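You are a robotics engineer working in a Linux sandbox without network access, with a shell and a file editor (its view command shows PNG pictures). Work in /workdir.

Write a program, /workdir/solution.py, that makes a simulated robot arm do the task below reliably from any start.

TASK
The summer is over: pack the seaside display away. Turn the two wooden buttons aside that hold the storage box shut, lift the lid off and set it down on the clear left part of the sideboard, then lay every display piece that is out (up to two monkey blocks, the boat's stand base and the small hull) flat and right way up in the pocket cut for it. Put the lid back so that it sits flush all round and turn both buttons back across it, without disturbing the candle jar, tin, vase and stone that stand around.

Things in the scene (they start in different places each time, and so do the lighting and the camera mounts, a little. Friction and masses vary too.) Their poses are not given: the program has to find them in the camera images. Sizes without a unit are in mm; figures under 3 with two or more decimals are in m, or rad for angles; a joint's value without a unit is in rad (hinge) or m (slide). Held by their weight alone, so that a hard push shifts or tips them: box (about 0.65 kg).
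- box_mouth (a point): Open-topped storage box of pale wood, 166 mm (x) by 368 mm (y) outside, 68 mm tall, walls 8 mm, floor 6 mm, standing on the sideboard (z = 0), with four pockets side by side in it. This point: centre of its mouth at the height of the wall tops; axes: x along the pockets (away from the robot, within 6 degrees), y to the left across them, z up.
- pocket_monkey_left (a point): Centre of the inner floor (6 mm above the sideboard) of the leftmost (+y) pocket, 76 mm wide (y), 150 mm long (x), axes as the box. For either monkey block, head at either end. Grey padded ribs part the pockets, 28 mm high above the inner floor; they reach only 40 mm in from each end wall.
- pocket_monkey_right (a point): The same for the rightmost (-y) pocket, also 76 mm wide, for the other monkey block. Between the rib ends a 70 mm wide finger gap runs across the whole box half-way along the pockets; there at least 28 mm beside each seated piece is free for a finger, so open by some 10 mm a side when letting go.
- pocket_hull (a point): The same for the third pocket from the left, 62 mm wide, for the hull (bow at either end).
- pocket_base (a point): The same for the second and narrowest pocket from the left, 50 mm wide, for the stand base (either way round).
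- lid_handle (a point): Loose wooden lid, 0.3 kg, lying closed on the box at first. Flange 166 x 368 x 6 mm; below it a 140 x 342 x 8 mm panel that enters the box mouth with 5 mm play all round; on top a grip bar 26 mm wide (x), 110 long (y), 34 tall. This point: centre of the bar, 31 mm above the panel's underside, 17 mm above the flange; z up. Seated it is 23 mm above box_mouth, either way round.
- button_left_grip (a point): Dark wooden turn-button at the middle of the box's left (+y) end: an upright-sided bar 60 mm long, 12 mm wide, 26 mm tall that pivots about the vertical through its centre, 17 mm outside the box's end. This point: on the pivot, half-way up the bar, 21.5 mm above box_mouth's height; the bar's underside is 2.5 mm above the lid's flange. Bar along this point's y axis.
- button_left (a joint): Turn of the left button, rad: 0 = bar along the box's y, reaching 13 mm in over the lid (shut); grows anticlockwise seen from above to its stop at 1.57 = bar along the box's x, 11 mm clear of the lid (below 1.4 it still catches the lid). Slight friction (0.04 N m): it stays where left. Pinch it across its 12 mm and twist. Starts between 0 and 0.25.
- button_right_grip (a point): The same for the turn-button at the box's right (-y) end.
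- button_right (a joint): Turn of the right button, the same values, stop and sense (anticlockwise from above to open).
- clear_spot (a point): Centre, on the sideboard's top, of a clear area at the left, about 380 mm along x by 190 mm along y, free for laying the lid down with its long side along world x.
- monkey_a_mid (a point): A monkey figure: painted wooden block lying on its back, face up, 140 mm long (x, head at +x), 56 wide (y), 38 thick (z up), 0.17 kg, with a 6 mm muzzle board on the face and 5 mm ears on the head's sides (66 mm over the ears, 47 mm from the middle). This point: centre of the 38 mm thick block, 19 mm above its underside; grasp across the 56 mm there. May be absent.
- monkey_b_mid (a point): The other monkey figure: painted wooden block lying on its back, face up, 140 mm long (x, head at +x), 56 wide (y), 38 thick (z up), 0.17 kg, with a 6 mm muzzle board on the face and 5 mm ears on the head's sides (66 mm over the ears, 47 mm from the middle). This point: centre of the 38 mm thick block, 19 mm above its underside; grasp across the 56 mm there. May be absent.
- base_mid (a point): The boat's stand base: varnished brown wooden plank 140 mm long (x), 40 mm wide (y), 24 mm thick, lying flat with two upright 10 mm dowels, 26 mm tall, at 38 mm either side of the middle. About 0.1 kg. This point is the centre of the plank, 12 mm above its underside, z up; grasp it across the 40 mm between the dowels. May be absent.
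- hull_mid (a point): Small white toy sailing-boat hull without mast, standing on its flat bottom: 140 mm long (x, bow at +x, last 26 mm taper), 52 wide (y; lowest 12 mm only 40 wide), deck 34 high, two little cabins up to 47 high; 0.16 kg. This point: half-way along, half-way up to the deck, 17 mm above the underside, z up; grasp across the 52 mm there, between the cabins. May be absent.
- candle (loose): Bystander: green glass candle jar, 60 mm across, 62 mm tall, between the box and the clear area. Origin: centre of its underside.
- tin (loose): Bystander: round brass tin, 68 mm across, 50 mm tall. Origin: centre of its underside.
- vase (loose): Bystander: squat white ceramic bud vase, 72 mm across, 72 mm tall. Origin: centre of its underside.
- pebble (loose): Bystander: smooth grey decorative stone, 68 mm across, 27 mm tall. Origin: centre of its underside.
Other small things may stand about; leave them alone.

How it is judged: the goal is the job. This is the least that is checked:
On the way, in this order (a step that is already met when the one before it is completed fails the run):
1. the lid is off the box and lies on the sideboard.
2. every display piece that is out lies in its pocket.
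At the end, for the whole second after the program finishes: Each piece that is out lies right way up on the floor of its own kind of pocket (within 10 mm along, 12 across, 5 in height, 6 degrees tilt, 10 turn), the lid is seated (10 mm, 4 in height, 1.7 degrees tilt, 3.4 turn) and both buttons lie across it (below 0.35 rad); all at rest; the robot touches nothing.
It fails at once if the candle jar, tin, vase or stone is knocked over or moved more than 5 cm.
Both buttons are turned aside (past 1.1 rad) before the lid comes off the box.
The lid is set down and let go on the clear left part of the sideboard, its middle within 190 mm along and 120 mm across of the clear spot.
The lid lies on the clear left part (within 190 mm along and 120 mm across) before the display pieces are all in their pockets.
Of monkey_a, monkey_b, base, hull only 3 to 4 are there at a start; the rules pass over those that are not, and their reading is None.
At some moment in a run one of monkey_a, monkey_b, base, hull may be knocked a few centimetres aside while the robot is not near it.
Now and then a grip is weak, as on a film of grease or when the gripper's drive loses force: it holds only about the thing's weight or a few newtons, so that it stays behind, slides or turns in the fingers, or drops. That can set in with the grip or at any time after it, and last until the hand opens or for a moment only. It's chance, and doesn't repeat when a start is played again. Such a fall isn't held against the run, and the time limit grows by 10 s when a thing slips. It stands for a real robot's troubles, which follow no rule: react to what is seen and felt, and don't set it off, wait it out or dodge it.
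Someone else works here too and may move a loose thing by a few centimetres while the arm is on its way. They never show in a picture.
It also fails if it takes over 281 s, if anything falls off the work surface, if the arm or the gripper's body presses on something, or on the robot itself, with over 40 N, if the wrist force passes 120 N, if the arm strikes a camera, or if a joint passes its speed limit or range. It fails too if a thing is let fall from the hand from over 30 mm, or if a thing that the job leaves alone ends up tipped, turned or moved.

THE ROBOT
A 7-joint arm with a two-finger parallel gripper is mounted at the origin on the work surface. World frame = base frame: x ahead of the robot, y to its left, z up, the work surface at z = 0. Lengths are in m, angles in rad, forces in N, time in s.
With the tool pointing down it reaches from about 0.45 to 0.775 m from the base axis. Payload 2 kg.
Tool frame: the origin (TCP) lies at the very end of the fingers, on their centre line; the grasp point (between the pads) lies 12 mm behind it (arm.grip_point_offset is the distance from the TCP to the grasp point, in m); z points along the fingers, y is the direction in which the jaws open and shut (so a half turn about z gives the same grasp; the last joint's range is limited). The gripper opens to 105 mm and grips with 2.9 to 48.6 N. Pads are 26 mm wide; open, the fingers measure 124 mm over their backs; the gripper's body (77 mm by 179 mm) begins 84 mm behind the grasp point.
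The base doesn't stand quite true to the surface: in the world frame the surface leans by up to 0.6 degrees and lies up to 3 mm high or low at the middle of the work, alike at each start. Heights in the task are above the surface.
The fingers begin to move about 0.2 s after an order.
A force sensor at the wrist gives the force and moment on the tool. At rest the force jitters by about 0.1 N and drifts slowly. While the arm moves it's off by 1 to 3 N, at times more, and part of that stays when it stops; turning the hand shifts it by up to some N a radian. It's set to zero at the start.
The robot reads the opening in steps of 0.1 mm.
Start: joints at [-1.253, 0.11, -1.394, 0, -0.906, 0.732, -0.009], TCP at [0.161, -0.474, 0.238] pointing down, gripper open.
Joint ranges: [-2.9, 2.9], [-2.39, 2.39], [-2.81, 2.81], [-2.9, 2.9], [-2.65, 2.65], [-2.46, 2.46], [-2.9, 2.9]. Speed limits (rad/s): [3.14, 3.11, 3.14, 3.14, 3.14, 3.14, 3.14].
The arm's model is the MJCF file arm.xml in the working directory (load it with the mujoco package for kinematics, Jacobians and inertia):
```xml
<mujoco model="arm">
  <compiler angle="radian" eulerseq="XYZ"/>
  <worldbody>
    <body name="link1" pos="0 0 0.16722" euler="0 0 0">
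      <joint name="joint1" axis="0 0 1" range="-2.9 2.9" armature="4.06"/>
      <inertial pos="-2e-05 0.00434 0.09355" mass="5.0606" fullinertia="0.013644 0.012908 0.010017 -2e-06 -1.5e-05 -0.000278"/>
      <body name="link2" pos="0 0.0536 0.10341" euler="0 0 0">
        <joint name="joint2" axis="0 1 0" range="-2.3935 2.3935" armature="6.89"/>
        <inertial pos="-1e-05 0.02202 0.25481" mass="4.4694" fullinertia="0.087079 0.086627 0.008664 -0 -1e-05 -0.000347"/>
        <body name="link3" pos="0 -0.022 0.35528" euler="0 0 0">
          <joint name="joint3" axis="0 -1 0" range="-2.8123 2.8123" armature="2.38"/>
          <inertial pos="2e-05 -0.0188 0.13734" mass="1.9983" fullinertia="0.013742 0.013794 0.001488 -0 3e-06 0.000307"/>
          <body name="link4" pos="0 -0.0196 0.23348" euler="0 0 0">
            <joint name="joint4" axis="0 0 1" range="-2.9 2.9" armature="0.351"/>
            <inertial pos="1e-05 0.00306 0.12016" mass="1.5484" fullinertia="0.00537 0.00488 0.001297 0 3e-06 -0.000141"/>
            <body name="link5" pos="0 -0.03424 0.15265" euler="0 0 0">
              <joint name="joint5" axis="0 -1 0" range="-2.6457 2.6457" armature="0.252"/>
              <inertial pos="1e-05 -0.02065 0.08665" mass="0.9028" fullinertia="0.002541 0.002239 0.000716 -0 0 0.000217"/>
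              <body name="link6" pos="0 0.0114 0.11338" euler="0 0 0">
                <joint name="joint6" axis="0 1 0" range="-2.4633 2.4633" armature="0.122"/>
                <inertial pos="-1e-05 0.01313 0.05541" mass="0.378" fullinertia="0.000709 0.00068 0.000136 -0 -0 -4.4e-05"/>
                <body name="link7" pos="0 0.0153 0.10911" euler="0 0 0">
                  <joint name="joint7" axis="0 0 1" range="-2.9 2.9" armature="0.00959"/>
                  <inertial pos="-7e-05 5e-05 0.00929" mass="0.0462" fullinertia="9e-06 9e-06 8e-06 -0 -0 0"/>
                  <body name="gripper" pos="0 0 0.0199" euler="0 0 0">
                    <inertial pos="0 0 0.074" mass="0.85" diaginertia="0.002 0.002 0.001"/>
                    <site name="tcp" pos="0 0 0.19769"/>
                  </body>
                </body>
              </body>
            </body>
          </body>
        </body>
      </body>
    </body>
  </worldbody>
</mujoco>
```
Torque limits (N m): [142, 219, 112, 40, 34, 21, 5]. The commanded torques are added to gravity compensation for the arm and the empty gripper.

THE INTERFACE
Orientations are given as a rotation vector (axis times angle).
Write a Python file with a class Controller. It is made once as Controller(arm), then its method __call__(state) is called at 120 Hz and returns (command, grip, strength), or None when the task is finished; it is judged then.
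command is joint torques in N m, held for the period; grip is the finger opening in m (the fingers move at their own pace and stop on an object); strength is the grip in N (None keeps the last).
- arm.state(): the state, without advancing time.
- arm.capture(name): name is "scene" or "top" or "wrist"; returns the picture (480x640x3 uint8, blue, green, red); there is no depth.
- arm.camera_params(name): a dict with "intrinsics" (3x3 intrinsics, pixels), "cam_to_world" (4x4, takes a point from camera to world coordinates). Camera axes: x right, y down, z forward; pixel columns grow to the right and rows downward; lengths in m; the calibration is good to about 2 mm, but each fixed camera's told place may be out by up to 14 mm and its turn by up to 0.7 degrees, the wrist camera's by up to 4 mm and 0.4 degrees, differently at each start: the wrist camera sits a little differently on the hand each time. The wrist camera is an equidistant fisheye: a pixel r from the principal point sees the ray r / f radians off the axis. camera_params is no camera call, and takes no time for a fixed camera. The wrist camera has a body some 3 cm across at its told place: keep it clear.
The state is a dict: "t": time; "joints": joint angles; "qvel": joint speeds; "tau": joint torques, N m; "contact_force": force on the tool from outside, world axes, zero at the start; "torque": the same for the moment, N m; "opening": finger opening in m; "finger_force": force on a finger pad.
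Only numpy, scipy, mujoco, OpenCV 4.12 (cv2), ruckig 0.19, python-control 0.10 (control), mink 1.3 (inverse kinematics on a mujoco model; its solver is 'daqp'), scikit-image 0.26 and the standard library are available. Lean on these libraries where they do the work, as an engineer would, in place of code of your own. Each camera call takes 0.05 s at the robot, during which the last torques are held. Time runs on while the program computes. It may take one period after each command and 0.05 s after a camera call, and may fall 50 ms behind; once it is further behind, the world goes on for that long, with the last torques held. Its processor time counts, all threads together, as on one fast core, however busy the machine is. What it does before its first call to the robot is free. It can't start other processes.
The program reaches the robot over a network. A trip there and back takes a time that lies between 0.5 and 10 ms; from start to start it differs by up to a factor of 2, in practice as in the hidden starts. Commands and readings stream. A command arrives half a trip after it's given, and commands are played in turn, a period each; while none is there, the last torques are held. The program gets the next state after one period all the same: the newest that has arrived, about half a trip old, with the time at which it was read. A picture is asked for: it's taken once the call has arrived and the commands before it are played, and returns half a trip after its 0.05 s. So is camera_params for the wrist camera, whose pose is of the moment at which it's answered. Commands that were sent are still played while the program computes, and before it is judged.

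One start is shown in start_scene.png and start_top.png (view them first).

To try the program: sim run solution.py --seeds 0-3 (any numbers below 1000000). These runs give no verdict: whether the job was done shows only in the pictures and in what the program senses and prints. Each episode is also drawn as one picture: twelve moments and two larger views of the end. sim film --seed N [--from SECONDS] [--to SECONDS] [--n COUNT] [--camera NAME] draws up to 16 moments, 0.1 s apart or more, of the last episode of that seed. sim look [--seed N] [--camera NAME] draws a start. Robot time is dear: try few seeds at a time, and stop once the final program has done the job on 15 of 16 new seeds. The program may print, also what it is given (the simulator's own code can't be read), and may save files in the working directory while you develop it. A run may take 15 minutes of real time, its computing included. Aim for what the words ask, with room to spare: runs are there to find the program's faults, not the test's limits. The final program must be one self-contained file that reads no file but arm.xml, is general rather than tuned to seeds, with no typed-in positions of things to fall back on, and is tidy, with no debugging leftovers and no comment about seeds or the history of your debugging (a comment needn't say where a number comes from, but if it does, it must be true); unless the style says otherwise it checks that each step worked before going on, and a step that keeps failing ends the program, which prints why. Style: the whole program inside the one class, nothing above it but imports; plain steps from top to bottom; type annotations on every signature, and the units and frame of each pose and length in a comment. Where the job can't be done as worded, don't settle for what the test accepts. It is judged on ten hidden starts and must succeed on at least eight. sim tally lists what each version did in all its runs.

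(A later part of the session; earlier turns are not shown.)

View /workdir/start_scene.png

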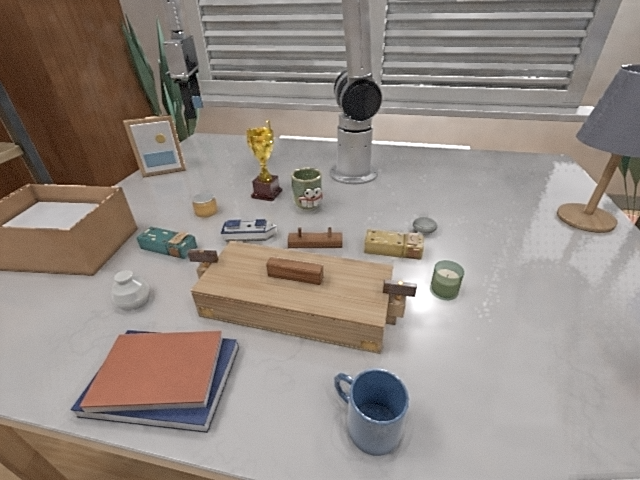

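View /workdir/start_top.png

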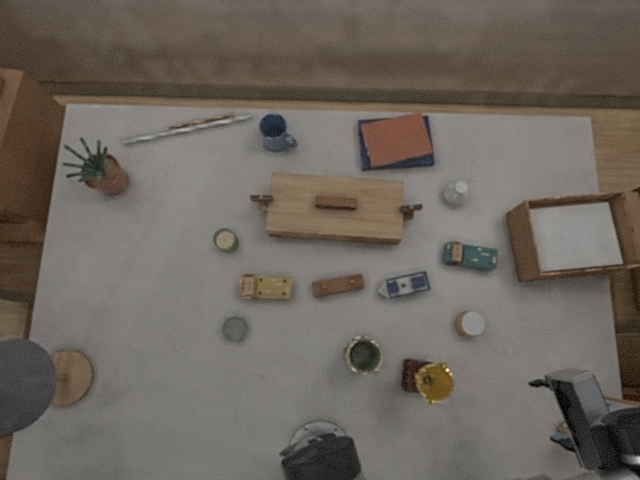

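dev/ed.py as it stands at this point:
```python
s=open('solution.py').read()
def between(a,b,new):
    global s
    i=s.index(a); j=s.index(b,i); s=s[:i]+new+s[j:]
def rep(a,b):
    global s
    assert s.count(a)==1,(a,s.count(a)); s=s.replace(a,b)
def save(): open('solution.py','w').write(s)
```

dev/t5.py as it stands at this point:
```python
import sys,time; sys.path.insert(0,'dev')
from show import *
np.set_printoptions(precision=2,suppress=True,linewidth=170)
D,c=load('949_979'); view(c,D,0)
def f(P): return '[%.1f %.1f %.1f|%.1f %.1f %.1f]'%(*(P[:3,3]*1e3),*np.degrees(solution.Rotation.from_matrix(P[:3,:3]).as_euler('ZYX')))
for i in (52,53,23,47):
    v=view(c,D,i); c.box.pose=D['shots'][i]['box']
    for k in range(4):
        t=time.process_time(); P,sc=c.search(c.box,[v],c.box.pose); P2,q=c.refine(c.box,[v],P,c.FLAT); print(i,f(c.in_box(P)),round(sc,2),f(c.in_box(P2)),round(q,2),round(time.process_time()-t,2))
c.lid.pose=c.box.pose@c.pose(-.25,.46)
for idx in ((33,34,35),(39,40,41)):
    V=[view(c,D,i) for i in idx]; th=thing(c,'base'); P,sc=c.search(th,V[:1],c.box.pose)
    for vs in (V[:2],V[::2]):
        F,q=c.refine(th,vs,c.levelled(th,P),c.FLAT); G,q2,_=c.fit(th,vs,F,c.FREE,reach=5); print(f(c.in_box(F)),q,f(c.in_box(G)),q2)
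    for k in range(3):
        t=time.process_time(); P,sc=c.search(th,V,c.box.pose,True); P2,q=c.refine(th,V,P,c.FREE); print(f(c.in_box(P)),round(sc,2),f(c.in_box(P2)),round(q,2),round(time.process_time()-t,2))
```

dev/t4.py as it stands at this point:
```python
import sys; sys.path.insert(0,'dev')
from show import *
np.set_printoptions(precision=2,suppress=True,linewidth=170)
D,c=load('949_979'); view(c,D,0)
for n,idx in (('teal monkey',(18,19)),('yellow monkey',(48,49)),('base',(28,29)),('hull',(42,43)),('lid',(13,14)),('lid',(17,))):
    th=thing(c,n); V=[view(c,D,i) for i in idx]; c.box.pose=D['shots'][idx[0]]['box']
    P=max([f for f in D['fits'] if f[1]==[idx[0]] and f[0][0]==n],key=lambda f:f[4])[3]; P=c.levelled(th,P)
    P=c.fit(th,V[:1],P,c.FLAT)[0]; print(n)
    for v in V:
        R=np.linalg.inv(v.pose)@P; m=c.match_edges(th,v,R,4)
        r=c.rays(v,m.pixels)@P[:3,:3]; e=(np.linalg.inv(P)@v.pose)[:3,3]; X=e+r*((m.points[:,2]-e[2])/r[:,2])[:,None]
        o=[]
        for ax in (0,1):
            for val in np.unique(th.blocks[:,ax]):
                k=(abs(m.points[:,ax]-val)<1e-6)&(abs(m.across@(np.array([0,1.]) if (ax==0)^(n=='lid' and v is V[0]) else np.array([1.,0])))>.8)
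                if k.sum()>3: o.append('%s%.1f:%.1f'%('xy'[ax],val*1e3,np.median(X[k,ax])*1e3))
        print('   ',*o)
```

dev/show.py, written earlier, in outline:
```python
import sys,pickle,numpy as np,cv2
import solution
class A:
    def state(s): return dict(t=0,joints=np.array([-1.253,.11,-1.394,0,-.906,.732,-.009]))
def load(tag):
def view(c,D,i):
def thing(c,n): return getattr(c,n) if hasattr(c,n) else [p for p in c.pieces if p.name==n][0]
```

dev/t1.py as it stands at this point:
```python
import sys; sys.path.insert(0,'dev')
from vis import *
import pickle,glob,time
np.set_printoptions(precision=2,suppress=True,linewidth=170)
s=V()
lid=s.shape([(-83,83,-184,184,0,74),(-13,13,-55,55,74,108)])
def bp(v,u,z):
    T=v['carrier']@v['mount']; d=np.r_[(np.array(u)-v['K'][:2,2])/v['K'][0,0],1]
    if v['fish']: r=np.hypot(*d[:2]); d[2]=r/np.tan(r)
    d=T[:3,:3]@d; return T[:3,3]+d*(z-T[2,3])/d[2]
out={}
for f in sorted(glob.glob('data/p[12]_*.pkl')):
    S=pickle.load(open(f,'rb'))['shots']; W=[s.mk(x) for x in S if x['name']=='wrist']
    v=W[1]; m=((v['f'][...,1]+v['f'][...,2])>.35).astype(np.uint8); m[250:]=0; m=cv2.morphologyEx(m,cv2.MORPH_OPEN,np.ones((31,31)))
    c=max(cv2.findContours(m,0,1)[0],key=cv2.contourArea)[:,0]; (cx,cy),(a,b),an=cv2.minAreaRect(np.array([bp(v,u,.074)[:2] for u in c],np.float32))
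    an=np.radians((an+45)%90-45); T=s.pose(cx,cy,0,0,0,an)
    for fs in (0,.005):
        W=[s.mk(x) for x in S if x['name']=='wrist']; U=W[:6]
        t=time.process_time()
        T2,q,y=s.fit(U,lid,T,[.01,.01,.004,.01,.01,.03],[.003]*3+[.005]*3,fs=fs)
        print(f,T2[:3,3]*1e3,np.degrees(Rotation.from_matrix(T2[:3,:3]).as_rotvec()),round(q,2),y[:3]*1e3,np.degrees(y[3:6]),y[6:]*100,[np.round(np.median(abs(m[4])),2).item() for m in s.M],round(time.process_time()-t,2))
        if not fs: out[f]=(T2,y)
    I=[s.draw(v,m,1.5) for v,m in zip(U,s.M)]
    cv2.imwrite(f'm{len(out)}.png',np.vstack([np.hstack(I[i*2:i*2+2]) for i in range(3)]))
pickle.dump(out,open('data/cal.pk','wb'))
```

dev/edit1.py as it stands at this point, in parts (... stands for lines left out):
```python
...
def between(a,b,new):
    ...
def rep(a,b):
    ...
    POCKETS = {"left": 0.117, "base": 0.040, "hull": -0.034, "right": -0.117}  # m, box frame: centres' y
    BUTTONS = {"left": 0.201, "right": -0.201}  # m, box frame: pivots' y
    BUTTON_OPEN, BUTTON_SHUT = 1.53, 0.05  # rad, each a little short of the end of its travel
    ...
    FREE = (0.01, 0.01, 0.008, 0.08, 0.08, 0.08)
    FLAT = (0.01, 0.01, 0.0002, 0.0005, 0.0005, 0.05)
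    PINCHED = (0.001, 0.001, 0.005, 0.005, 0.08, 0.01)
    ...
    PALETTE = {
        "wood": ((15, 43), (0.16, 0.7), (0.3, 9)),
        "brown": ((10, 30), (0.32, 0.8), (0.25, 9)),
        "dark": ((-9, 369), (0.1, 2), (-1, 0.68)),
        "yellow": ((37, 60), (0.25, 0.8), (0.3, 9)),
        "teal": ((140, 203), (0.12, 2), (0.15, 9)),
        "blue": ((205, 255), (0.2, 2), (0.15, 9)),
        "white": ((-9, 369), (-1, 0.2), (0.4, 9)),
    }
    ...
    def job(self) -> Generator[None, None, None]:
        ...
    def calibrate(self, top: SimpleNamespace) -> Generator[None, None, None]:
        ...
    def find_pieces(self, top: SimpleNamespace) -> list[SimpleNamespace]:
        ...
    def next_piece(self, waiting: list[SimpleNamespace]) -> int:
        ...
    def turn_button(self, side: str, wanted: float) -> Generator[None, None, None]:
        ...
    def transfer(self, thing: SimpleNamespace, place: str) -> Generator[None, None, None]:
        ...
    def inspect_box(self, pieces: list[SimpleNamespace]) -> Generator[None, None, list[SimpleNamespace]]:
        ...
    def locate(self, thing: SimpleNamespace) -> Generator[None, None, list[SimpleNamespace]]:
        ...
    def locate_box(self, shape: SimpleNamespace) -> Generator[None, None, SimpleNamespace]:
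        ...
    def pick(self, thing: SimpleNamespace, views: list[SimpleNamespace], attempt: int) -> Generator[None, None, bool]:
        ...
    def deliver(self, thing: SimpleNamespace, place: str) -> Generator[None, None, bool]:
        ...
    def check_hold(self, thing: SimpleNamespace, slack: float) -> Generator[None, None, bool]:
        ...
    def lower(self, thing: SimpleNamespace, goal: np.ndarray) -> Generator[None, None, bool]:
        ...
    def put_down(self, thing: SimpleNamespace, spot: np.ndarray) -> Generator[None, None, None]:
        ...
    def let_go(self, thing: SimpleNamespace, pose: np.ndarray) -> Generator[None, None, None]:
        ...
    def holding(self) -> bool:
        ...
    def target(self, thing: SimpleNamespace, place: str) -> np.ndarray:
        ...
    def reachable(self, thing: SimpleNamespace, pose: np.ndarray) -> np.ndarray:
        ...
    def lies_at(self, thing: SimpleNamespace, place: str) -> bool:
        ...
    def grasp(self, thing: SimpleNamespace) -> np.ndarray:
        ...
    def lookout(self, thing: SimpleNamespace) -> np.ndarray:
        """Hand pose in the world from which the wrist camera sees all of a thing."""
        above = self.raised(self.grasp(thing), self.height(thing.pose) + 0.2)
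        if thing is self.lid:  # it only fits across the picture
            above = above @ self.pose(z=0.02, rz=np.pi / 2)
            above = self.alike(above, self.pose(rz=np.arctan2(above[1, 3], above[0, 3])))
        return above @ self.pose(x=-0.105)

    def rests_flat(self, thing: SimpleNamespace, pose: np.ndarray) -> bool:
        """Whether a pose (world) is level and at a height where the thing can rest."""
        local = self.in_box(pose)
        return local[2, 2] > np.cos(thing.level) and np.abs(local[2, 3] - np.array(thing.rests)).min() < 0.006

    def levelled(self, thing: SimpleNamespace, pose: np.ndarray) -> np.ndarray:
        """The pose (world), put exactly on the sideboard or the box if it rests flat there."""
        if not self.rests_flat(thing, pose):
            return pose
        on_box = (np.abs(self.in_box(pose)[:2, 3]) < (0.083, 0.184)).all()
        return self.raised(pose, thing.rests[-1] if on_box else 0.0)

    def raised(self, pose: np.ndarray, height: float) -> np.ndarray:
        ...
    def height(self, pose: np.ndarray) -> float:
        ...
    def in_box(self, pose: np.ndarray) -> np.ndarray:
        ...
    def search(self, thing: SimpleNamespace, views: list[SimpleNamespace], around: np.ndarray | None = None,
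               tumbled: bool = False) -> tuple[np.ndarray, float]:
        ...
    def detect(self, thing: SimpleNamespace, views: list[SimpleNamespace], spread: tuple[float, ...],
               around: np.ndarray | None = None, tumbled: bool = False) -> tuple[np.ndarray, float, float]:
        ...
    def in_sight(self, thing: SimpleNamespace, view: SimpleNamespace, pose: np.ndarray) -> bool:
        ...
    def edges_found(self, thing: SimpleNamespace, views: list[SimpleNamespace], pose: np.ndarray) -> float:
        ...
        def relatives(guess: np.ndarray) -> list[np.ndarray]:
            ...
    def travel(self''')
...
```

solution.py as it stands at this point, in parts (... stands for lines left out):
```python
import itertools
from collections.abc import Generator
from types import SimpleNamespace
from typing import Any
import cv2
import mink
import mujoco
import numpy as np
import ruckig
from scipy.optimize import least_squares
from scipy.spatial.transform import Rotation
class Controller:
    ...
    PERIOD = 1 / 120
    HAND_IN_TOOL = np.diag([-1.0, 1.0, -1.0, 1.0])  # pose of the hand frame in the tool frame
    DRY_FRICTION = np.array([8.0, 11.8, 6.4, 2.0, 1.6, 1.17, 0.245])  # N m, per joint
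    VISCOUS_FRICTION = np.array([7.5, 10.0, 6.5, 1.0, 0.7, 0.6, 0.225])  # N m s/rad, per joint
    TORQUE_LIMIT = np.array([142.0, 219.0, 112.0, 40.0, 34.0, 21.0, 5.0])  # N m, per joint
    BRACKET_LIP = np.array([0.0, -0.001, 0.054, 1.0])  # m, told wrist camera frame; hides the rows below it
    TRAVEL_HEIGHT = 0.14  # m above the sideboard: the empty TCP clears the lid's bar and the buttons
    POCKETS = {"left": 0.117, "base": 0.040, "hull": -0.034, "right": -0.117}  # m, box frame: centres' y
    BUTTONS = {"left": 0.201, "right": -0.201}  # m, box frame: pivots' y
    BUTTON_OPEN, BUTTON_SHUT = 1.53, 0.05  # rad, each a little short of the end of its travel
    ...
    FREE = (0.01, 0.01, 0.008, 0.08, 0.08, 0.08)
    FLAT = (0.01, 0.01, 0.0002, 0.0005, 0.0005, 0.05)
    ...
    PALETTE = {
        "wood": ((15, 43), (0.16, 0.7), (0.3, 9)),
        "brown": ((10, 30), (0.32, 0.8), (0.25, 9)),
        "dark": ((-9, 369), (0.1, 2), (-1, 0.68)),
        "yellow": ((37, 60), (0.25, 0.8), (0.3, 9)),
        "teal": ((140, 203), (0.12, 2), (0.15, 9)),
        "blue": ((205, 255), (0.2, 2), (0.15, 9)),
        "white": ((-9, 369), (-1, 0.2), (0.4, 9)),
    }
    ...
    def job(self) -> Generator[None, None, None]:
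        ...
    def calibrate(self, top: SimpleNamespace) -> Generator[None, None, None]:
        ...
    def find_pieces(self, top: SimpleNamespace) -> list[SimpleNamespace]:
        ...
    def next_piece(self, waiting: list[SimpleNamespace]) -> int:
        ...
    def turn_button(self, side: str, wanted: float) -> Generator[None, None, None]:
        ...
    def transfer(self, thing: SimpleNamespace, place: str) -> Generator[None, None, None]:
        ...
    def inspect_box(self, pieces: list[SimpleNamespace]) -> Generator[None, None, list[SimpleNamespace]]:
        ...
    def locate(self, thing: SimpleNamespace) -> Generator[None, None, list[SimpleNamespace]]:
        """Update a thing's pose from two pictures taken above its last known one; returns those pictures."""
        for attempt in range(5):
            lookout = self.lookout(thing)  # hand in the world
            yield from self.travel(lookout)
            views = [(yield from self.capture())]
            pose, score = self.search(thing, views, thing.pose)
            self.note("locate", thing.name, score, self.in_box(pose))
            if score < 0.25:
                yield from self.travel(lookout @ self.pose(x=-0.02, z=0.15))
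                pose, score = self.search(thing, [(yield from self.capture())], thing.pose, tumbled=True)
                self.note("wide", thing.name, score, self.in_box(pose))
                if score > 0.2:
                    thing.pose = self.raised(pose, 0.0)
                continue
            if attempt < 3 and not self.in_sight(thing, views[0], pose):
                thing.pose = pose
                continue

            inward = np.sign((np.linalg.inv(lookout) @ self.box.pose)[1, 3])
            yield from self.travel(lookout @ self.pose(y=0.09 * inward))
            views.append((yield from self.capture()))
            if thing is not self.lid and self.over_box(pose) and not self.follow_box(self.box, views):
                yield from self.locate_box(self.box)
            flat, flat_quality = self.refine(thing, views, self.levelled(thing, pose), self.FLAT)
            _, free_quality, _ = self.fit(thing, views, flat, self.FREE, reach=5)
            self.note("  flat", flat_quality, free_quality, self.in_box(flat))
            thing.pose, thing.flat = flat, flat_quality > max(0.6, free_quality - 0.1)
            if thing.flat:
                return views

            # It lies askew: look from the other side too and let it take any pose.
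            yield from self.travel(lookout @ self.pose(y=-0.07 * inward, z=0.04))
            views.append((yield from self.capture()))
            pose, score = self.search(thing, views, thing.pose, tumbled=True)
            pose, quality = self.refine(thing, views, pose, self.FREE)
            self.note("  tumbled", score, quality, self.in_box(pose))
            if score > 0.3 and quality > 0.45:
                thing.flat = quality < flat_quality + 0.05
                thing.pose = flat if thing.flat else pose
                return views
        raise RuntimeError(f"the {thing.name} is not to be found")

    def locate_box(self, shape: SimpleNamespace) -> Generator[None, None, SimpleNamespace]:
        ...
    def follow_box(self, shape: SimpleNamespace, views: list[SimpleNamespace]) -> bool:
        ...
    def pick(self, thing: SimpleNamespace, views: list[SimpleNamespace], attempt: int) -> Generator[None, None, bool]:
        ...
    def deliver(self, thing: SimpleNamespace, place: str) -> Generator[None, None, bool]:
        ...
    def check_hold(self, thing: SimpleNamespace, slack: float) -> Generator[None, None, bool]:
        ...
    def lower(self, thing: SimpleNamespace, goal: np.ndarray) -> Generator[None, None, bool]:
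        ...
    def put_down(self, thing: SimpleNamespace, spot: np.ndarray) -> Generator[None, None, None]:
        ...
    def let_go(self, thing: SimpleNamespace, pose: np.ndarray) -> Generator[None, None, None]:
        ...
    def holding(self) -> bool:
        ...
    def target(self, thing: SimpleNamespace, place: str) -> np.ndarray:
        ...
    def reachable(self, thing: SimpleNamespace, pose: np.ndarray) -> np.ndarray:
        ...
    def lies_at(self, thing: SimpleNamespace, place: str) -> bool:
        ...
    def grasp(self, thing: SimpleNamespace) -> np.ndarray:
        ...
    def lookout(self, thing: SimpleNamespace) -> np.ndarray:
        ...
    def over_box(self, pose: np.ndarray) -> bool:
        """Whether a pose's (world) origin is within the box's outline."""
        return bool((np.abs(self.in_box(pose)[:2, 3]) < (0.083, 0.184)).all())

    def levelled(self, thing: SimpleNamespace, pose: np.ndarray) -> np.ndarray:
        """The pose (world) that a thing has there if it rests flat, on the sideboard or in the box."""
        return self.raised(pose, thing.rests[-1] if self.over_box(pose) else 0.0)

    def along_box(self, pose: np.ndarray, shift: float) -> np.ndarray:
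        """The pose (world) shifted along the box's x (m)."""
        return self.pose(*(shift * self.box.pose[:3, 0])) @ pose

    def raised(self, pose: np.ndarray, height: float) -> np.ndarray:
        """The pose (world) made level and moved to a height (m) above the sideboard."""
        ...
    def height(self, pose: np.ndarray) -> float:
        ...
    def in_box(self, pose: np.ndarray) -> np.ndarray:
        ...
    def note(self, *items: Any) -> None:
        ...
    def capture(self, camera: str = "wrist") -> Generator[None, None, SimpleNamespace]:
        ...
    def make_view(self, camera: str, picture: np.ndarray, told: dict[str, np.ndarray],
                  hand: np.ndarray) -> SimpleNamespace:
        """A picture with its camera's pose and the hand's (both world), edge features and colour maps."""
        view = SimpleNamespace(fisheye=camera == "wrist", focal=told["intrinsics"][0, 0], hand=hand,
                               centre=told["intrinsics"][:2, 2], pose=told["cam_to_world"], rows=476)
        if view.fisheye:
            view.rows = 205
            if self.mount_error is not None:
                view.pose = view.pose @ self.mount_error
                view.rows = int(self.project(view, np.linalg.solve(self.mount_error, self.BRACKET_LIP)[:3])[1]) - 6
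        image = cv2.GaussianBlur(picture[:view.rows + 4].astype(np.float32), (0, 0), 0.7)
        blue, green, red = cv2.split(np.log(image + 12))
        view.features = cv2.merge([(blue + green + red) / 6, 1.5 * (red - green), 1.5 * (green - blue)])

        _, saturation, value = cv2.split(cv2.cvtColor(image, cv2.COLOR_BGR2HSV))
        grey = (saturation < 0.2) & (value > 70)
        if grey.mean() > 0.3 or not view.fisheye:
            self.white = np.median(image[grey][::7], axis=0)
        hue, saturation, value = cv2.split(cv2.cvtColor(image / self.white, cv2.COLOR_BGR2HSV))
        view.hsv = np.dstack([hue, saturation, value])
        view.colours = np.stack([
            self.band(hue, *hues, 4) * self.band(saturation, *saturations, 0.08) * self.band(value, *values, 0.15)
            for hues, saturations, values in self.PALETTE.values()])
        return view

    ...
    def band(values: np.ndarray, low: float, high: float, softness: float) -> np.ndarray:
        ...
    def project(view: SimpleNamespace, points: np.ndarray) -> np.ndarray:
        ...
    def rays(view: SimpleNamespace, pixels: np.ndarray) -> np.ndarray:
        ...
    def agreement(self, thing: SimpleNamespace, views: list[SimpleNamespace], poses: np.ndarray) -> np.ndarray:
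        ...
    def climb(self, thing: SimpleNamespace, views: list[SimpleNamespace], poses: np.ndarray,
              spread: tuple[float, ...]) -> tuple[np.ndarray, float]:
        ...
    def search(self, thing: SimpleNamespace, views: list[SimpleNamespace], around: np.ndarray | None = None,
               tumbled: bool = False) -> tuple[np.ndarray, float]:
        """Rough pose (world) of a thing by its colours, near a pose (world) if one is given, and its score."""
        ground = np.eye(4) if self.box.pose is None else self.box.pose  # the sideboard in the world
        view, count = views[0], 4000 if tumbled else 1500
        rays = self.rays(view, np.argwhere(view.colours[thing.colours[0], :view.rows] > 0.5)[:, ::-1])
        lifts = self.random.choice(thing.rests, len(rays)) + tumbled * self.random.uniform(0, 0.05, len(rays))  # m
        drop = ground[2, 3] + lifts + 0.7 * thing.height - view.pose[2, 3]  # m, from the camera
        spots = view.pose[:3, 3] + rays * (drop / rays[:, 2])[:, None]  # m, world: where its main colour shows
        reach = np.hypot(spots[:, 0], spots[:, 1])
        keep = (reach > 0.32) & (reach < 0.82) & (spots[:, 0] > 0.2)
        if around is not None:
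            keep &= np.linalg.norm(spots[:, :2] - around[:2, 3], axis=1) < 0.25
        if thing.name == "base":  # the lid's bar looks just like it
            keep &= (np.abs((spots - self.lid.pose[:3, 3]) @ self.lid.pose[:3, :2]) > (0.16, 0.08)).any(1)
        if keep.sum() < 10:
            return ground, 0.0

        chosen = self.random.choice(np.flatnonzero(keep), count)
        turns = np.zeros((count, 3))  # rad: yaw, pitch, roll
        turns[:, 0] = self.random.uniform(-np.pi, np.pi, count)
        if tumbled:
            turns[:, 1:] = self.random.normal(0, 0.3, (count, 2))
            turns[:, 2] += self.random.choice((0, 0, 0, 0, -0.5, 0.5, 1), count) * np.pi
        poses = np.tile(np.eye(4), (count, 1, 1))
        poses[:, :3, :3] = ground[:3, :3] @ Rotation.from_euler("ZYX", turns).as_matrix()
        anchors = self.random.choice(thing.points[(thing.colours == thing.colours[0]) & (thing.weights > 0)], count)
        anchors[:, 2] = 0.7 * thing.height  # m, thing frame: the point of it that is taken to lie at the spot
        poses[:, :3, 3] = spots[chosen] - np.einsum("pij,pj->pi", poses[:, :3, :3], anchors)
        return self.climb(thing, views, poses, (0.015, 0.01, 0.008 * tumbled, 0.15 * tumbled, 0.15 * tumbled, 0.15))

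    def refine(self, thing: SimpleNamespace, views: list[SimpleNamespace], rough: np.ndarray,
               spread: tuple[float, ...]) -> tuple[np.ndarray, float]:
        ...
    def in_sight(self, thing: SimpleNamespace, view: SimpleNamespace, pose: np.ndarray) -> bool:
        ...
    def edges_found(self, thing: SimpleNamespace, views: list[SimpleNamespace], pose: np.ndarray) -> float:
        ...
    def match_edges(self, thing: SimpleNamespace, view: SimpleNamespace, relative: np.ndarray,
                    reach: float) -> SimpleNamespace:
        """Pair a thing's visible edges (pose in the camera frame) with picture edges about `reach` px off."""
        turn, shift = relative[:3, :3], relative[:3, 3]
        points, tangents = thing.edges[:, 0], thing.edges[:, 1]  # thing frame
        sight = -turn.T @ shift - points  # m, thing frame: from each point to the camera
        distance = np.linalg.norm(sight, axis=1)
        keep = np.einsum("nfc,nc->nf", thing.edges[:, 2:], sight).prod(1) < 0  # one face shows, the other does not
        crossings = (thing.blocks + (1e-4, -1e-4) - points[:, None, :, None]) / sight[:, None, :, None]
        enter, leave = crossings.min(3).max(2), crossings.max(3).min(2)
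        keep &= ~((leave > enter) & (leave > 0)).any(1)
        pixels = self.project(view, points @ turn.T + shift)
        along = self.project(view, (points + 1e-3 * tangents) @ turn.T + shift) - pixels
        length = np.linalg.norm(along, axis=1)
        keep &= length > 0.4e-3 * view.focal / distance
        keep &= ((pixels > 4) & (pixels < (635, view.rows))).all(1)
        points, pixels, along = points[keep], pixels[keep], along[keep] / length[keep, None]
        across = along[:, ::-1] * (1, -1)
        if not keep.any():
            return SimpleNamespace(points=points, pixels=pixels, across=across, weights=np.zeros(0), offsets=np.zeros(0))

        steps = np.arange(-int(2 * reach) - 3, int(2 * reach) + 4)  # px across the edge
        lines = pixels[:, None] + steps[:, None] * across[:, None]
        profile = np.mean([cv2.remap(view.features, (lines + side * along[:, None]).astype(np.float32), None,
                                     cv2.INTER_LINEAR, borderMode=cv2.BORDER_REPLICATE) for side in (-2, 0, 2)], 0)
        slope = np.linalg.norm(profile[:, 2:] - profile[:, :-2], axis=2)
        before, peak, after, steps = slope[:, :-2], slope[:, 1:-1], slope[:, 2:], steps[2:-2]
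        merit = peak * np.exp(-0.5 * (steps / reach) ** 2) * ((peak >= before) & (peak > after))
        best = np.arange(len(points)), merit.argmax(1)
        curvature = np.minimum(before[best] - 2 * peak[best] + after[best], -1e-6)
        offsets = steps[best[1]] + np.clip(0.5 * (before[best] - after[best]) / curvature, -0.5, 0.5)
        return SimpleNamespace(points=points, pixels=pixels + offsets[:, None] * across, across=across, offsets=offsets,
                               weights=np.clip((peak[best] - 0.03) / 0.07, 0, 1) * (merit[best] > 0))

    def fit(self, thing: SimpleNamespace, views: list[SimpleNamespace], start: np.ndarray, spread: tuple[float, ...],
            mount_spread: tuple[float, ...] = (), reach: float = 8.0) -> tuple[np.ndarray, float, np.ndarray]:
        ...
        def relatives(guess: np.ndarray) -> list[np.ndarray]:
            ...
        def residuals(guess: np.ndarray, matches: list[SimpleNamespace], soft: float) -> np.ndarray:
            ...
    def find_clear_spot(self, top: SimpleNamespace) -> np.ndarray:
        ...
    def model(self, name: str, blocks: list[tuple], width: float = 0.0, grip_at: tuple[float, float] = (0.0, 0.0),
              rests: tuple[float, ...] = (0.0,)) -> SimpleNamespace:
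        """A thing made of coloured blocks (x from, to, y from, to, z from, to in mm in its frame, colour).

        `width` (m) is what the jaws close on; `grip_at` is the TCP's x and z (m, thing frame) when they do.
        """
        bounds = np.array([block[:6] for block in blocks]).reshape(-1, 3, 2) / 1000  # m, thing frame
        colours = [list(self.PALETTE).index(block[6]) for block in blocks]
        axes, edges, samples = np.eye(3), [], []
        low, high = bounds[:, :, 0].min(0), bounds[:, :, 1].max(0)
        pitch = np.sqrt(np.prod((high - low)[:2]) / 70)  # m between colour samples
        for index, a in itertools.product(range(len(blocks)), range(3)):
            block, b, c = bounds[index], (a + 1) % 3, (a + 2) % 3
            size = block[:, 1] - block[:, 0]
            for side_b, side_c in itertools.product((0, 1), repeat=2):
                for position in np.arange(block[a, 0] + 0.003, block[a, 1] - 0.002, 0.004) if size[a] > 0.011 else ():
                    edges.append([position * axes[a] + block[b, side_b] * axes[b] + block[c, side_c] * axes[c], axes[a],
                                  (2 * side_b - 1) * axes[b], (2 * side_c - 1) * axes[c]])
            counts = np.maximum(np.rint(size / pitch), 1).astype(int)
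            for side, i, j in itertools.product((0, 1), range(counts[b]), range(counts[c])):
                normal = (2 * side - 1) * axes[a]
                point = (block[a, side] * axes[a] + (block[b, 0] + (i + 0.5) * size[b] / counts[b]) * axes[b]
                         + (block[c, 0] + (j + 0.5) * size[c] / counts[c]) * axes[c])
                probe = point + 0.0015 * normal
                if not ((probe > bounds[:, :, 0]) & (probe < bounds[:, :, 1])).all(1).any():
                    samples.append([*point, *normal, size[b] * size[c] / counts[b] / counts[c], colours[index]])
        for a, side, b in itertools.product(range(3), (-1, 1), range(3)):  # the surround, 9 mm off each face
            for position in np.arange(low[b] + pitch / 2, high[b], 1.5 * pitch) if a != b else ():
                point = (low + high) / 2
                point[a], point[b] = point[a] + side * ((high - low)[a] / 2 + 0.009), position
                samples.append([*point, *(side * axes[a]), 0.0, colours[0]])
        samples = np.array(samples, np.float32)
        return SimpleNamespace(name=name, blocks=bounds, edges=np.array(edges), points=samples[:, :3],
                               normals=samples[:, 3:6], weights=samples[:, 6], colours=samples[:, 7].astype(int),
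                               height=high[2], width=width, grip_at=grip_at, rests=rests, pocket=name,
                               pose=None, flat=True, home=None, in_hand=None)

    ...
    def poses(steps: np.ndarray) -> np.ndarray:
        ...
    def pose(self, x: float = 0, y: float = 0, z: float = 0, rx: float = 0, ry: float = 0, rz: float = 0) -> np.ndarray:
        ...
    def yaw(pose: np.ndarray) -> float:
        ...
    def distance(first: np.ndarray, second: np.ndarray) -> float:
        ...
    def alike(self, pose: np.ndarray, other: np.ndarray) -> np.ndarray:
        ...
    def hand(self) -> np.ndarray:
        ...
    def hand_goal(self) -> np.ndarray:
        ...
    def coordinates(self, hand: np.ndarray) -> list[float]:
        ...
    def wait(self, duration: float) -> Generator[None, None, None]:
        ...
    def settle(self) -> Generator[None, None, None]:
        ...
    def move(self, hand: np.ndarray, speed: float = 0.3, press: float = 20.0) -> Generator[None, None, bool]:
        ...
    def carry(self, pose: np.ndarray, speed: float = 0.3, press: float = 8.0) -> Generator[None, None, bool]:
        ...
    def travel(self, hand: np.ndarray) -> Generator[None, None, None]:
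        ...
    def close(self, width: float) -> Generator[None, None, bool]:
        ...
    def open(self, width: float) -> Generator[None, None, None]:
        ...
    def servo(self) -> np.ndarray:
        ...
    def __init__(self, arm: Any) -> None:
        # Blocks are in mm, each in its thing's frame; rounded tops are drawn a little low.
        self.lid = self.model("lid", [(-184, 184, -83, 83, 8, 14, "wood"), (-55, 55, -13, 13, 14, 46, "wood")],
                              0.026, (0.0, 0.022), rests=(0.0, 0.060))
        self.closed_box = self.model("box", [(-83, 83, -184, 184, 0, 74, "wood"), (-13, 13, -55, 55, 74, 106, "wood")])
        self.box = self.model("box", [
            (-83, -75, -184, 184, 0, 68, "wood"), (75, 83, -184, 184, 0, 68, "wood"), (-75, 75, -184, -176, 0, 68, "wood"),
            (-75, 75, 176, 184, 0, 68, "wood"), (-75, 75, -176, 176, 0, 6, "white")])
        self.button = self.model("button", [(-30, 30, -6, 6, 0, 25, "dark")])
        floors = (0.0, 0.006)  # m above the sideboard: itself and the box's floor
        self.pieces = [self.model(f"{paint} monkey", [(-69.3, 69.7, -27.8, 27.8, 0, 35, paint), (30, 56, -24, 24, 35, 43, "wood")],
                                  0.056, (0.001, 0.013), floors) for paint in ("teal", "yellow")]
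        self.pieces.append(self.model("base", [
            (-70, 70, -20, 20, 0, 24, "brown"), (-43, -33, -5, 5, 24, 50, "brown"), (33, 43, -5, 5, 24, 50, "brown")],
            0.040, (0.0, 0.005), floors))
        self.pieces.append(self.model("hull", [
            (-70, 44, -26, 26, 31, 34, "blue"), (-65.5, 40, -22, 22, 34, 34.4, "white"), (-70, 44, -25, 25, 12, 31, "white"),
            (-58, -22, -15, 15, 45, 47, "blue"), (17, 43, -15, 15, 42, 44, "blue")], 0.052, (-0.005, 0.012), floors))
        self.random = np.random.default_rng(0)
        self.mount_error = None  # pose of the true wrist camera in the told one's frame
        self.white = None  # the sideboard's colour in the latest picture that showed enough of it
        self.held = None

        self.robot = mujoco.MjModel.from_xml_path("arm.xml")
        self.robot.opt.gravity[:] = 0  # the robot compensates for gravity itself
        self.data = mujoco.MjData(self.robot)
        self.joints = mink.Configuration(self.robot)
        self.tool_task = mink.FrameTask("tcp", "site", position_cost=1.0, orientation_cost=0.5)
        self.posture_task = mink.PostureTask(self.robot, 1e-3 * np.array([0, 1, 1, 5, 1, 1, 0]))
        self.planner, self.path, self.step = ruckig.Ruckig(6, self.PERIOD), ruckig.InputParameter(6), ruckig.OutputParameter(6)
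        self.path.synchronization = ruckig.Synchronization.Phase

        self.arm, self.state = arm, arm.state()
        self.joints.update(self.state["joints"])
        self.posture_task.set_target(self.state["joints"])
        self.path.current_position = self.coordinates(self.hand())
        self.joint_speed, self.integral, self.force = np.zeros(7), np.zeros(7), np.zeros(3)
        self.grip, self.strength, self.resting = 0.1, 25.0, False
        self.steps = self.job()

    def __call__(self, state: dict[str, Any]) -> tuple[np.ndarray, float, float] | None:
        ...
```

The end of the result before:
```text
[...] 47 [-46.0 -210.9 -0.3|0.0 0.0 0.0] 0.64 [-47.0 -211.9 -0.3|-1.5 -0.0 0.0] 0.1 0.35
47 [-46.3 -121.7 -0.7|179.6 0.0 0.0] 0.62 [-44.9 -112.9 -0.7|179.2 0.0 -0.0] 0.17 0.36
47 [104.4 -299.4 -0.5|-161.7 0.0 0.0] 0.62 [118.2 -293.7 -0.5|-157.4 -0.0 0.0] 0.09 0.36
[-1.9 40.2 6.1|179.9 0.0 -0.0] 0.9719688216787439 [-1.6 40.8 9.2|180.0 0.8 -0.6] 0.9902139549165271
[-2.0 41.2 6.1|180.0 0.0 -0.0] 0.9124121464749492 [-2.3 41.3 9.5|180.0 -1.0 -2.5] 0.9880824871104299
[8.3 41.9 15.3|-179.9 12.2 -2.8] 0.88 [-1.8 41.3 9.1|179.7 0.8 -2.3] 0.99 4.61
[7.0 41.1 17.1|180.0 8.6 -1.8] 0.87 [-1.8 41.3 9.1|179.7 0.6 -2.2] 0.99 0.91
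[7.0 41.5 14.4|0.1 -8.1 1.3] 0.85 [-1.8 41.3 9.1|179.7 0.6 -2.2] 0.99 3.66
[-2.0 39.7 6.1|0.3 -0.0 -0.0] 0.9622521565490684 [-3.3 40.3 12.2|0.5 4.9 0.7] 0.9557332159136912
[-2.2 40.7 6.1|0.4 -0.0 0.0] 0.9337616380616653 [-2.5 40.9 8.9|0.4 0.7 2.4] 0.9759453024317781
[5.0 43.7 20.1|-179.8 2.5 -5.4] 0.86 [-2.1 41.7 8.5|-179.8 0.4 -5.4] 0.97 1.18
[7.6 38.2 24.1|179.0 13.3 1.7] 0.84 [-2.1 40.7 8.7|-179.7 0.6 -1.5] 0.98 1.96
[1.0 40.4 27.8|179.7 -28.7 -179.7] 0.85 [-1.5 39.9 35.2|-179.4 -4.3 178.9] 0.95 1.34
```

```bash
cd /workdir; cat > dev/edit3.py <<'E'
from ed import *
rep('''        blue, green, red = cv2.split(np.log(image + 12))
        view.features = cv2.merge([(blue + green + red) / 6, 1.5 * (red - green), 1.5 * (green - blue)])
''','''        blue, green, red = cv2.split(image)
        view.features = cv2.merge([(blue + green + red) / 6, 1.5 * (red - green), 1.5 * (green - blue)])
''')
rep('''        slope = np.linalg.norm(profile[:, 2:] - profile[:, :-2], axis=2)
''','''        brightness = 2 * profile[:, :, :1].mean(1) + 12
        slope = np.linalg.norm(profile[:, 2:] - profile[:, :-2], axis=2) / brightness
''')
rep('colours = [list(self.PALETTE).index(block[6]) for block in blocks]','colours = [list(self.PALETTE).index(block[6]) if block[6] else None for block in blocks]')
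rep("                if not ((probe >","                if colours[index] is not None and not ((probe >")
rep('(-75, 75, -176, 176, 0, 6, "white")','(-75, 75, -176, 176, 0, 6, None)')
save()
E
python dev/edit3.py; export OMP_NUM_THREADS=1 OPENBLAS_NUM_THREADS=1; python dev/t5.py; python dev/t4.py; cat > dev/t6.py <<'E'
import sys,time,glob; sys.path.insert(0,'dev')
from show import *
def f(P): return '[%.1f %.1f %.1f|%.2f %.2f %.2f]'%(*(P[:3,3]*1e3),*np.degrees(solution.Rotation.from_matrix(P[:3,:3]).as_rotvec()))
for g in sorted(glob.glob('data/r_*.pkl')):
    D,c=load(g[7:-4]); c.mount_error=None; view(c,D,0); V=[view(c,D,i) for i in range(1,9)]; B=D['shots'][5]['box']
    for vs in (V[:4],V):
        P,q,M=c.fit(c.closed_box,vs,B,(0.01, 0.01, 0.004, 0.01, 0.01, 0.03),(0.002, 0.002, 0.002, 0.004, 0.004, 0.004),10); print(g,f(P),f(M),q)
cal=pickle.load(open('data/cal.pk','rb'))
for g in sorted(cal):
    V=[c.make_view('wrist',s['im'],s['p'],None) for s in pickle.load(open(g,'rb'))['shots'] if s['name']=='wrist'][:6]
    P,q,M=c.fit(c.closed_box,V,cal[g][0],(0.01, 0.01, 0.004, 0.01, 0.01, 0.03),(0.002, 0.002, 0.002, 0.004, 0.004, 0.004),10); print(g,f(P),f(M),q)
E
python dev/t6.py
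```

```text
52 [-79.5 211.8 0.6|102.3 0.0 0.0] 0.49 [-79.6 216.6 0.5|-79.8 -0.0 -0.0] 0.25 0.37
52 [-87.7 231.0 0.4|88.5 0.0 0.0] 0.49 [-98.9 228.3 0.4|-90.6 0.0 -0.0] 0.43 0.33
52 [-81.0 212.4 0.4|-79.7 0.0 0.0] 0.47 [-92.0 216.6 0.4|96.1 0.0 -0.0] 0.34 0.39
52 [30.4 128.9 0.1|-177.3 0.0 0.0] 0.48 [28.0 131.4 0.2|-177.3 0.0 0.0] 0.34 0.31
53 [-86.0 236.7 0.5|-93.5 0.0 0.0] 0.49 [-92.9 244.4 0.5|-96.0 -0.0 -0.0] 0.3 0.34
53 [-88.8 232.0 0.5|89.0 0.0 0.0] 0.5 [-99.1 228.1 0.6|-90.4 0.0 -0.0] 0.45 0.3
53 [-89.1 234.2 0.6|-92.2 0.0 0.0] 0.49 [-98.9 228.0 0.6|-90.5 0.0 -0.0] 0.44 0.32
53 [-88.8 231.9 0.5|89.0 0.0 0.0] 0.5 [-99.1 228.1 0.5|-90.4 0.0 -0.0] 0.44 0.36
23 [39.2 -360.9 -0.6|13.6 0.0 0.0] 0.46 [46.1 -360.9 -0.6|15.3 0.0 0.0] 0.31 0.44
23 [-20.0 -378.7 -0.6|177.8 0.0 0.0] 0.47 [-36.9 -373.8 -0.6|-10.1 -0.0 0.0] 0.33 0.31
23 [-10.8 -380.7 -0.6|2.3 0.0 0.0] 0.48 [-36.5 -374.3 -0.6|-9.6 -0.0 0.0] 0.32 0.27
23 [-13.7 -375.6 -0.5|-0.1 0.0 -0.0] 0.47 [-35.1 -368.4 -0.5|-9.5 -0.0 -0.0] 0.3 0.28
47 [-147.4 -167.4 -0.2|-174.0 0.0 0.0] 0.42 [-147.2 -163.4 -0.2|-174.8 -0.0 0.0] 0.3 0.27
47 [-97.7 -30.2 0.1|-90.4 0.0 0.0] 0.42 [-101.0 -33.6 0.1|-89.9 0.0 0.0] 0.41 0.25
47 [-147.6 -161.8 -0.0|-174.2 0.0 0.0] 0.42 [-147.2 -163.2 -0.0|-174.8 -0.0 0.0] 0.3 0.31
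47 [-148.2 -167.4 -0.3|-173.7 0.0 0.0] 0.42 [-147.2 -163.5 -0.3|-174.7 -0.0 0.0] 0.29 0.31
[0.4 40.4 5.9|0.0 0.0 0.0] 0.8422006563863906 [-0.1 38.9 4.9|0.0 1.0 -4.2] 0.8241834350422244
[-2.3 40.5 6.1|-0.0 0.0 0.0] 0.8789888126410405 [-2.5 42.0 6.4|0.0 0.2 4.4] 0.8832112663271242
[8.3 41.9 15.3|-179.9 12.2 -2.8] 0.88 [0.3 41.9 6.0|-0.1 0.1 4.4] 0.8 3.34
[7.0 41.1 17.1|180.0 8.6 -1.8] 0.87 [0.2 41.3 5.9|-0.1 0.2 2.2] 0.81 1.16
[7.0 41.5 14.4|0.1 -8.1 1.3] 0.85 [0.2 41.3 5.9|-0.1 0.2 2.2] 0.8 0.97
[0.3 40.0 6.0|0.4 0.0 0.0] 0.7868466916212509 [-0.2 36.1 5.7|0.4 1.2 -11.0] 0.7976430610950666
[0.1 40.1 6.0|-179.6 -0.0 -0.0] 0.8434070698657008 [-1.5 41.7 4.5|-179.3 -3.6 -4.5] 0.9251167978311694
[5.0 43.7 20.1|-179.8 2.5 -5.4] 0.86 [0.1 41.6 6.0|-179.7 -0.3 -4.5] 0.81 0.95
[7.6 38.2 24.1|179.0 13.3 1.7] 0.84 [0.2 41.2 6.1|0.3 -0.0 3.2] 0.8 1.14
[1.0 40.4 27.8|179.7 -28.7 -179.7] 0.85 [-2.4 39.7 30.4|0.3 0.1 -175.6] 0.88 0.91
teal monkey
    x-69.3:-69.4 x30.0:30.4 x56.0:55.0 x69.7:69.9 y-27.8:-27.9 y-24.0:-23.2 y24.0:23.1 y27.8:27.9
    x-69.3:-68.8 y-27.8:-27.2 y27.8:28.4
yellow monkey
    x-69.3:-69.7 x30.0:30.4 x56.0:55.0 x69.7:70.2 y-27.8:-28.0 y-24.0:-27.6 y24.0:23.0 y27.8:28.0
    x-69.3:-68.8 y-27.8:-27.5 y27.8:28.8
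base
    x-70.0:-69.9 x70.0:69.9 y-20.0:-20.0 y20.0:20.0
    x-70.0:-69.2 y-20.0:-19.8 y20.0:20.2
hull
    x-70.0:-70.7 x-65.5:-64.9 x-58.0:-58.2 x-22.0:-22.4 x17.0:16.9 x43.0:43.9 x44.0:44.2 y-26.0:-26.3 y-22.0:-21.9 y-15.0:-15.0 y15.0:14.9 y22.0:22.0 y26.0:24.1
    x-70.0:-69.9 x-65.5:-64.1 x-58.0:-57.5 y-26.0:-25.9 y-22.0:-21.3 y-15.0:-14.5 y15.0:15.4 y22.0:22.4 y26.0:26.8
lid
    x-184.0:-184.0 x-55.0:-55.0 x55.0:55.0 x184.0:184.1 y-83.0:-83.0 y-13.0:-13.0 y13.0:9.8 y83.0:83.1
    x55.0:54.3 y-83.0:-83.5 y-13.0:-12.9 y13.0:12.4 y83.0:82.5
lid
    x-184.0:-184.1 x-55.0:-54.3 x55.0:55.2 x184.0:184.0 y-83.0:-82.9 y-13.0:-12.8 y13.0:11.6 y83.0:82.9
data/r_949_979.pkl [652.7 -38.8 -1.6|-0.15 0.19 -5.41] [-1.3 -1.5 0.1|0.08 0.25 0.08] 0.8856324109874295
data/r_949_979.pkl [652.6 -38.7 -2.2|-0.25 0.19 -5.50] [-1.5 -2.1 0.5|-0.00 0.25 0.19] 0.8705452991547646
data/p1_17168661.pkl [652.7 -38.9 -1.3|-0.26 0.14 -5.57] [-2.5 -1.7 -0.2|0.07 0.37 0.30] 0.8551763606412117
data/p2_17447853.pkl [645.3 -37.1 -3.0|-0.15 0.10 -4.66] [-0.4 -3.0 -0.7|-0.14 -0.10 -0.14] 0.876806155948155
data/p2_17447864.pkl [656.1 -6.6 -3.0|-0.12 0.14 -2.48] [-0.9 2.5 -1.2|-0.21 0.02 -0.11] 0.7197279753214398
data/p2_17447897.pkl [652.6 -34.6 -1.3|-0.08 -1.75 -1.42] [-1.5 -0.4 0.9|0.03 0.14 0.19] 0.7754856671135366
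```

```bash
cd /workdir; cat > dev/edit4.py <<'E'
from ed import *
rep('''        if tumbled:
            turns[:, 1:] = self.random.normal(0, 0.3, (count, 2))
            turns[:, 2] += self.random.choice((0, 0, 0, 0, -0.5, 0.5, 1), count) * np.pi
''','''        turns[:, 1:] = self.random.normal(0, 0.3 * tumbled, (count, 2))
''')
rep('''        return self.climb(thing, views, poses, (0.015''','''        if around is not None:  # half of the guesses are that it has only shifted a little
            poses[::2] = around @ self.poses(self.random.normal(size=(count // 2, 6)) * (0.04, 0.04, 0, 0, 0, 0.1))
        return self.climb(thing, views, poses, (0.015''')
rep("view, count = views[0], 4000 if tumbled else 1500","view, count = views[0], 3000 if tumbled else 2000")
between('            _, free_quality, _ =','        raise RuntimeError(f"the {thing.name} is not to be found")','''            pose, quality, _ = self.fit(thing, views, flat, self.FREE, reach=5)
            self.note("  flat", flat_quality, quality, self.in_box(flat), self.in_box(pose))
            thing.pose, thing.flat = flat, True
            if flat_quality > 0.6 and (self.rests_flat(thing, pose) or flat_quality > quality - 0.03):
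                return views

            # It seems to lie askew: look from the other side too and let it take any pose.
            yield from self.travel(lookout @ self.pose(y=-0.07 * inward, z=0.04))
            views.append((yield from self.capture()))
            pose, score = self.search(thing, views, pose, tumbled=True)
            pose, quality = self.refine(thing, views, pose, self.FREE)
            self.note("  tumbled", score, quality, self.in_box(pose))
            if score > 0.3 and quality > 0.45:
                thing.flat = self.rests_flat(thing, pose)
                thing.pose = self.levelled(thing, pose) if thing.flat else pose
                return views
''')
rep('''    def along_box(''','''    def rests_flat(self, thing: SimpleNamespace, pose: np.ndarray) -> bool:
        """Whether at this pose (world) neither the thing's ends nor its sides are off the floor under it."""
        up = (np.linalg.inv(self.levelled(thing, pose)) @ pose)[2]
        gap = abs(up[3]) + (np.abs(up[:2]) * thing.blocks[0, :2, 0] * -1).max()  # m
        return bool(gap < (0.0045 if thing is self.lid else 0.008))

    def along_box(''')
rep("(np.abs(up[:2]) * thing.blocks[0, :2, 0] * -1).max()","np.abs(up[:2] * thing.blocks[0, :2, 0]).max()")
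rep("(0.01, 0.01, 0.004, 0.01, 0.01, 0.03)","(0.01, 0.01, 0.004, 0.004, 0.004, 0.03)")
save()
E
python dev/edit4.py; export OMP_NUM_THREADS=1 OPENBLAS_NUM_THREADS=1; python dev/t5.py | head -16;  cat solution.py dev/wrap.py > dev/run.py; rm data/r_*.txt; cp data/r_949_979.pkl data/old0.pk; sim run dev/run.py --seeds 0-2; tail -n 200 data/r_*.txt
```

```text
52 [-78.5 241.1 0.4|-98.9 0.0 0.0] 0.46 [-84.8 245.7 0.4|-99.6 0.0 0.0] 0.25 1.32
52 [-88.3 232.4 0.4|87.5 0.0 0.0] 0.49 [-98.9 228.3 0.4|-90.6 0.0 -0.0] 0.43 0.5
52 [-83.8 239.5 0.5|-95.3 0.0 0.0] 0.48 [-88.5 246.2 0.5|-97.3 0.0 0.0] 0.33 1.48
52 [-88.8 234.4 0.3|-92.3 0.0 0.0] 0.49 [-99.0 228.5 0.3|-90.4 0.0 0.0] 0.44 0.5
53 [-79.4 212.0 0.5|102.0 0.0 0.0] 0.48 [-79.6 216.4 0.4|100.0 0.0 0.0] 0.25 0.46
53 [-80.6 210.7 0.4|-79.1 0.0 0.0] 0.47 [-91.3 216.2 0.4|-83.7 0.0 0.0] 0.36 0.4
53 [-89.3 225.9 0.5|-89.7 0.0 0.0] 0.46 [-99.2 226.4 0.5|-90.0 0.0 -0.0] 0.43 0.38
53 [-88.8 232.2 0.5|89.1 0.0 0.0] 0.49 [-99.1 228.1 0.6|-90.4 0.0 -0.0] 0.44 0.47
23 [18.1 5.3 0.0|0.9 0.0 0.0] 0.5 [15.6 1.4 0.2|1.5 -0.0 -0.0] 0.42 0.46
23 [17.8 5.0 0.0|0.8 0.0 0.0] 0.49 [15.6 1.4 0.2|1.5 -0.0 -0.0] 0.42 0.47
23 [17.4 7.0 0.0|1.1 0.0 0.0] 0.49 [15.3 13.8 0.3|1.4 -0.0 -0.0] 0.29 0.47
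23 [6.4 -381.1 -0.5|2.3 0.0 0.0] 0.46 [3.3 -387.5 -0.5|1.4 0.0 0.0] 0.29 0.41
47 [-18.8 -354.1 -0.5|9.5 0.0 0.0] 0.4 [-26.2 -355.4 -0.5|-170.9 0.0 0.0] 0.12 0.48
47 [157.8 -18.7 -0.2|179.4 0.0 0.0] 0.42 [158.3 -25.6 -0.2|179.9 0.0 0.0] 0.55 0.45
47 [-97.8 -113.0 -0.5|-90.0 0.0 0.0] 0.41 [-100.8 -111.4 -0.6|90.0 0.0 -0.0] 0.33 0.41
47 [-86.0 -101.1 0.0|-99.9 0.0 0.0] 0.39 [-83.6 -104.6 0.0|80.5 0.0 0.0] 0.14 0.44
seed 0: ran (37.76 s, 2.05 s of it while the program computed)
  peaks (forces smoothed over 0.04 s; joint_speed as a share of its limit): {'wrist_N': 7.54, 'joint_speed': 0.58}
  printed:
    gave up at 36 s: the left button will not turn
    949_979
seed 1: stopped at 76.39 s: joint 5 passed its speed limit (76.39 s, 3.57 s of it while the program computed)
  peaks (forces smoothed over 0.04 s; joint_speed as a share of its limit): {'wrist_N': 8.2, 'joint_speed': 1.41}; upsets: ['base knocked at 41.4 s']
seed 2: stopped at 61.58 s: joint 5 passed its speed limit (61.58 s, 2.65 s of it while the program computed)
  peaks (forces smoothed over 0.04 s; joint_speed as a share of its limit): {'wrist_N': 7.99, 'joint_speed': 1.12}; upsets: ['monkey_a was moved 19 mm at 16.0 s', 'hull knocked at 55.0 s']
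seed 0 drawn, picture: /workdir/pics/film_11_0.png
seed 1 drawn, picture: /workdir/pics/film_11_1.png
seed 2 drawn, picture: /workdir/pics/film_11_2.png
3 run
9.3 #4 calibration 0.559 0.881 [-1.6 -1.1 -0.0|0.1 0.3 0.1] [652.8 -38.8 -1.4|-0.1 0.1 -5.4] [661.5 -39.4 -0.0|0.0 0.0 -5.9]
9.3 #4 clear 0.435 0.455 0.055
9.3 #4 teal monkey 0.891 [443.2 150.8 -1.4|-0.0 0.2 75.1]
9.3 #4 yellow monkey 0.882 [551.7 -394.0 -1.3|-0.0 0.2 93.1]
9.3 #4 base 0.900 [438.1 -36.2 -1.4|-0.0 0.2 76.3]
9.3 #4 hull 0.576 [432.2 -223.3 -1.3|-0.0 0.2 87.1]
11.2 #5   box 0.903 [-1.7 1.3 0.0|-0.0 -0.0 0.5]
11.2 #5 button right 0.901 [0.9 -0.6 -0.0|0.0 0.0 13.2]
13.3 #5 closed 0.012 24.988
16.7 #6   box 0.887 [1.2 -0.6 0.0|-0.0 -0.0 -0.4]
16.7 #6 button right 1.000 [0.4 -0.1 -0.0|-0.0 0.0 87.8]
18.9 #7   box 0.815 [1.0 -1.1 -0.0|-0.0 0.0 -0.1]
18.9 #7 button left 0.872 [-0.9 -0.1 -0.0|0.0 -0.0 7.3]
21.1 #7 closed 0.012 24.987
24.5 #8   box 0.852 [-0.1 -3.8 -0.1|-0.0 -0.0 0.1]
24.5 #8 button left 0.466 [-1.6 -0.1 -0.0|-0.0 -0.0 79.5]
25.8 #9   box 0.928 [-0.5 4.7 0.0|-0.0 -0.0 -0.0]
27.1 #10   box 0.883 [0.5 -4.9 -0.1|-0.0 -0.0 0.0]
27.1 #10 button left 0.481 [-1.9 -0.2 -0.0|-0.0 -0.0 79.4]
28.4 #11   box 0.943 [-0.5 4.8 0.0|-0.0 -0.0 -0.0]
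29.7 #12   box 0.878 [0.5 -4.9 -0.1|-0.0 -0.0 0.0]
29.7 #12 button left 0.513 [-2.0 -0.3 -0.0|-0.0 -0.0 79.4]
31.1 #13   box 0.933 [-0.5 4.9 0.0|-0.0 -0.0 -0.0]
32.4 #14   box 0.879 [0.5 -4.9 -0.1|-0.0 -0.0 0.0]
32.4 #14 button left 0.512 [-1.9 -0.3 -0.0|-0.0 -0.0 79.5]
33.8 #15   box 0.940 [-0.5 4.9 0.0|-0.0 -0.0 -0.0]
35.1 #16   box 0.874 [0.5 -4.9 -0.1|-0.0 -0.0 0.0]
35.1 #16 button left 0.463 [-2.2 -0.3 -0.0|-0.0 -0.0 80.0]
36.5 #17   box 0.925 [-0.5 4.9 0.0|-0.0 -0.0 -0.0]
```

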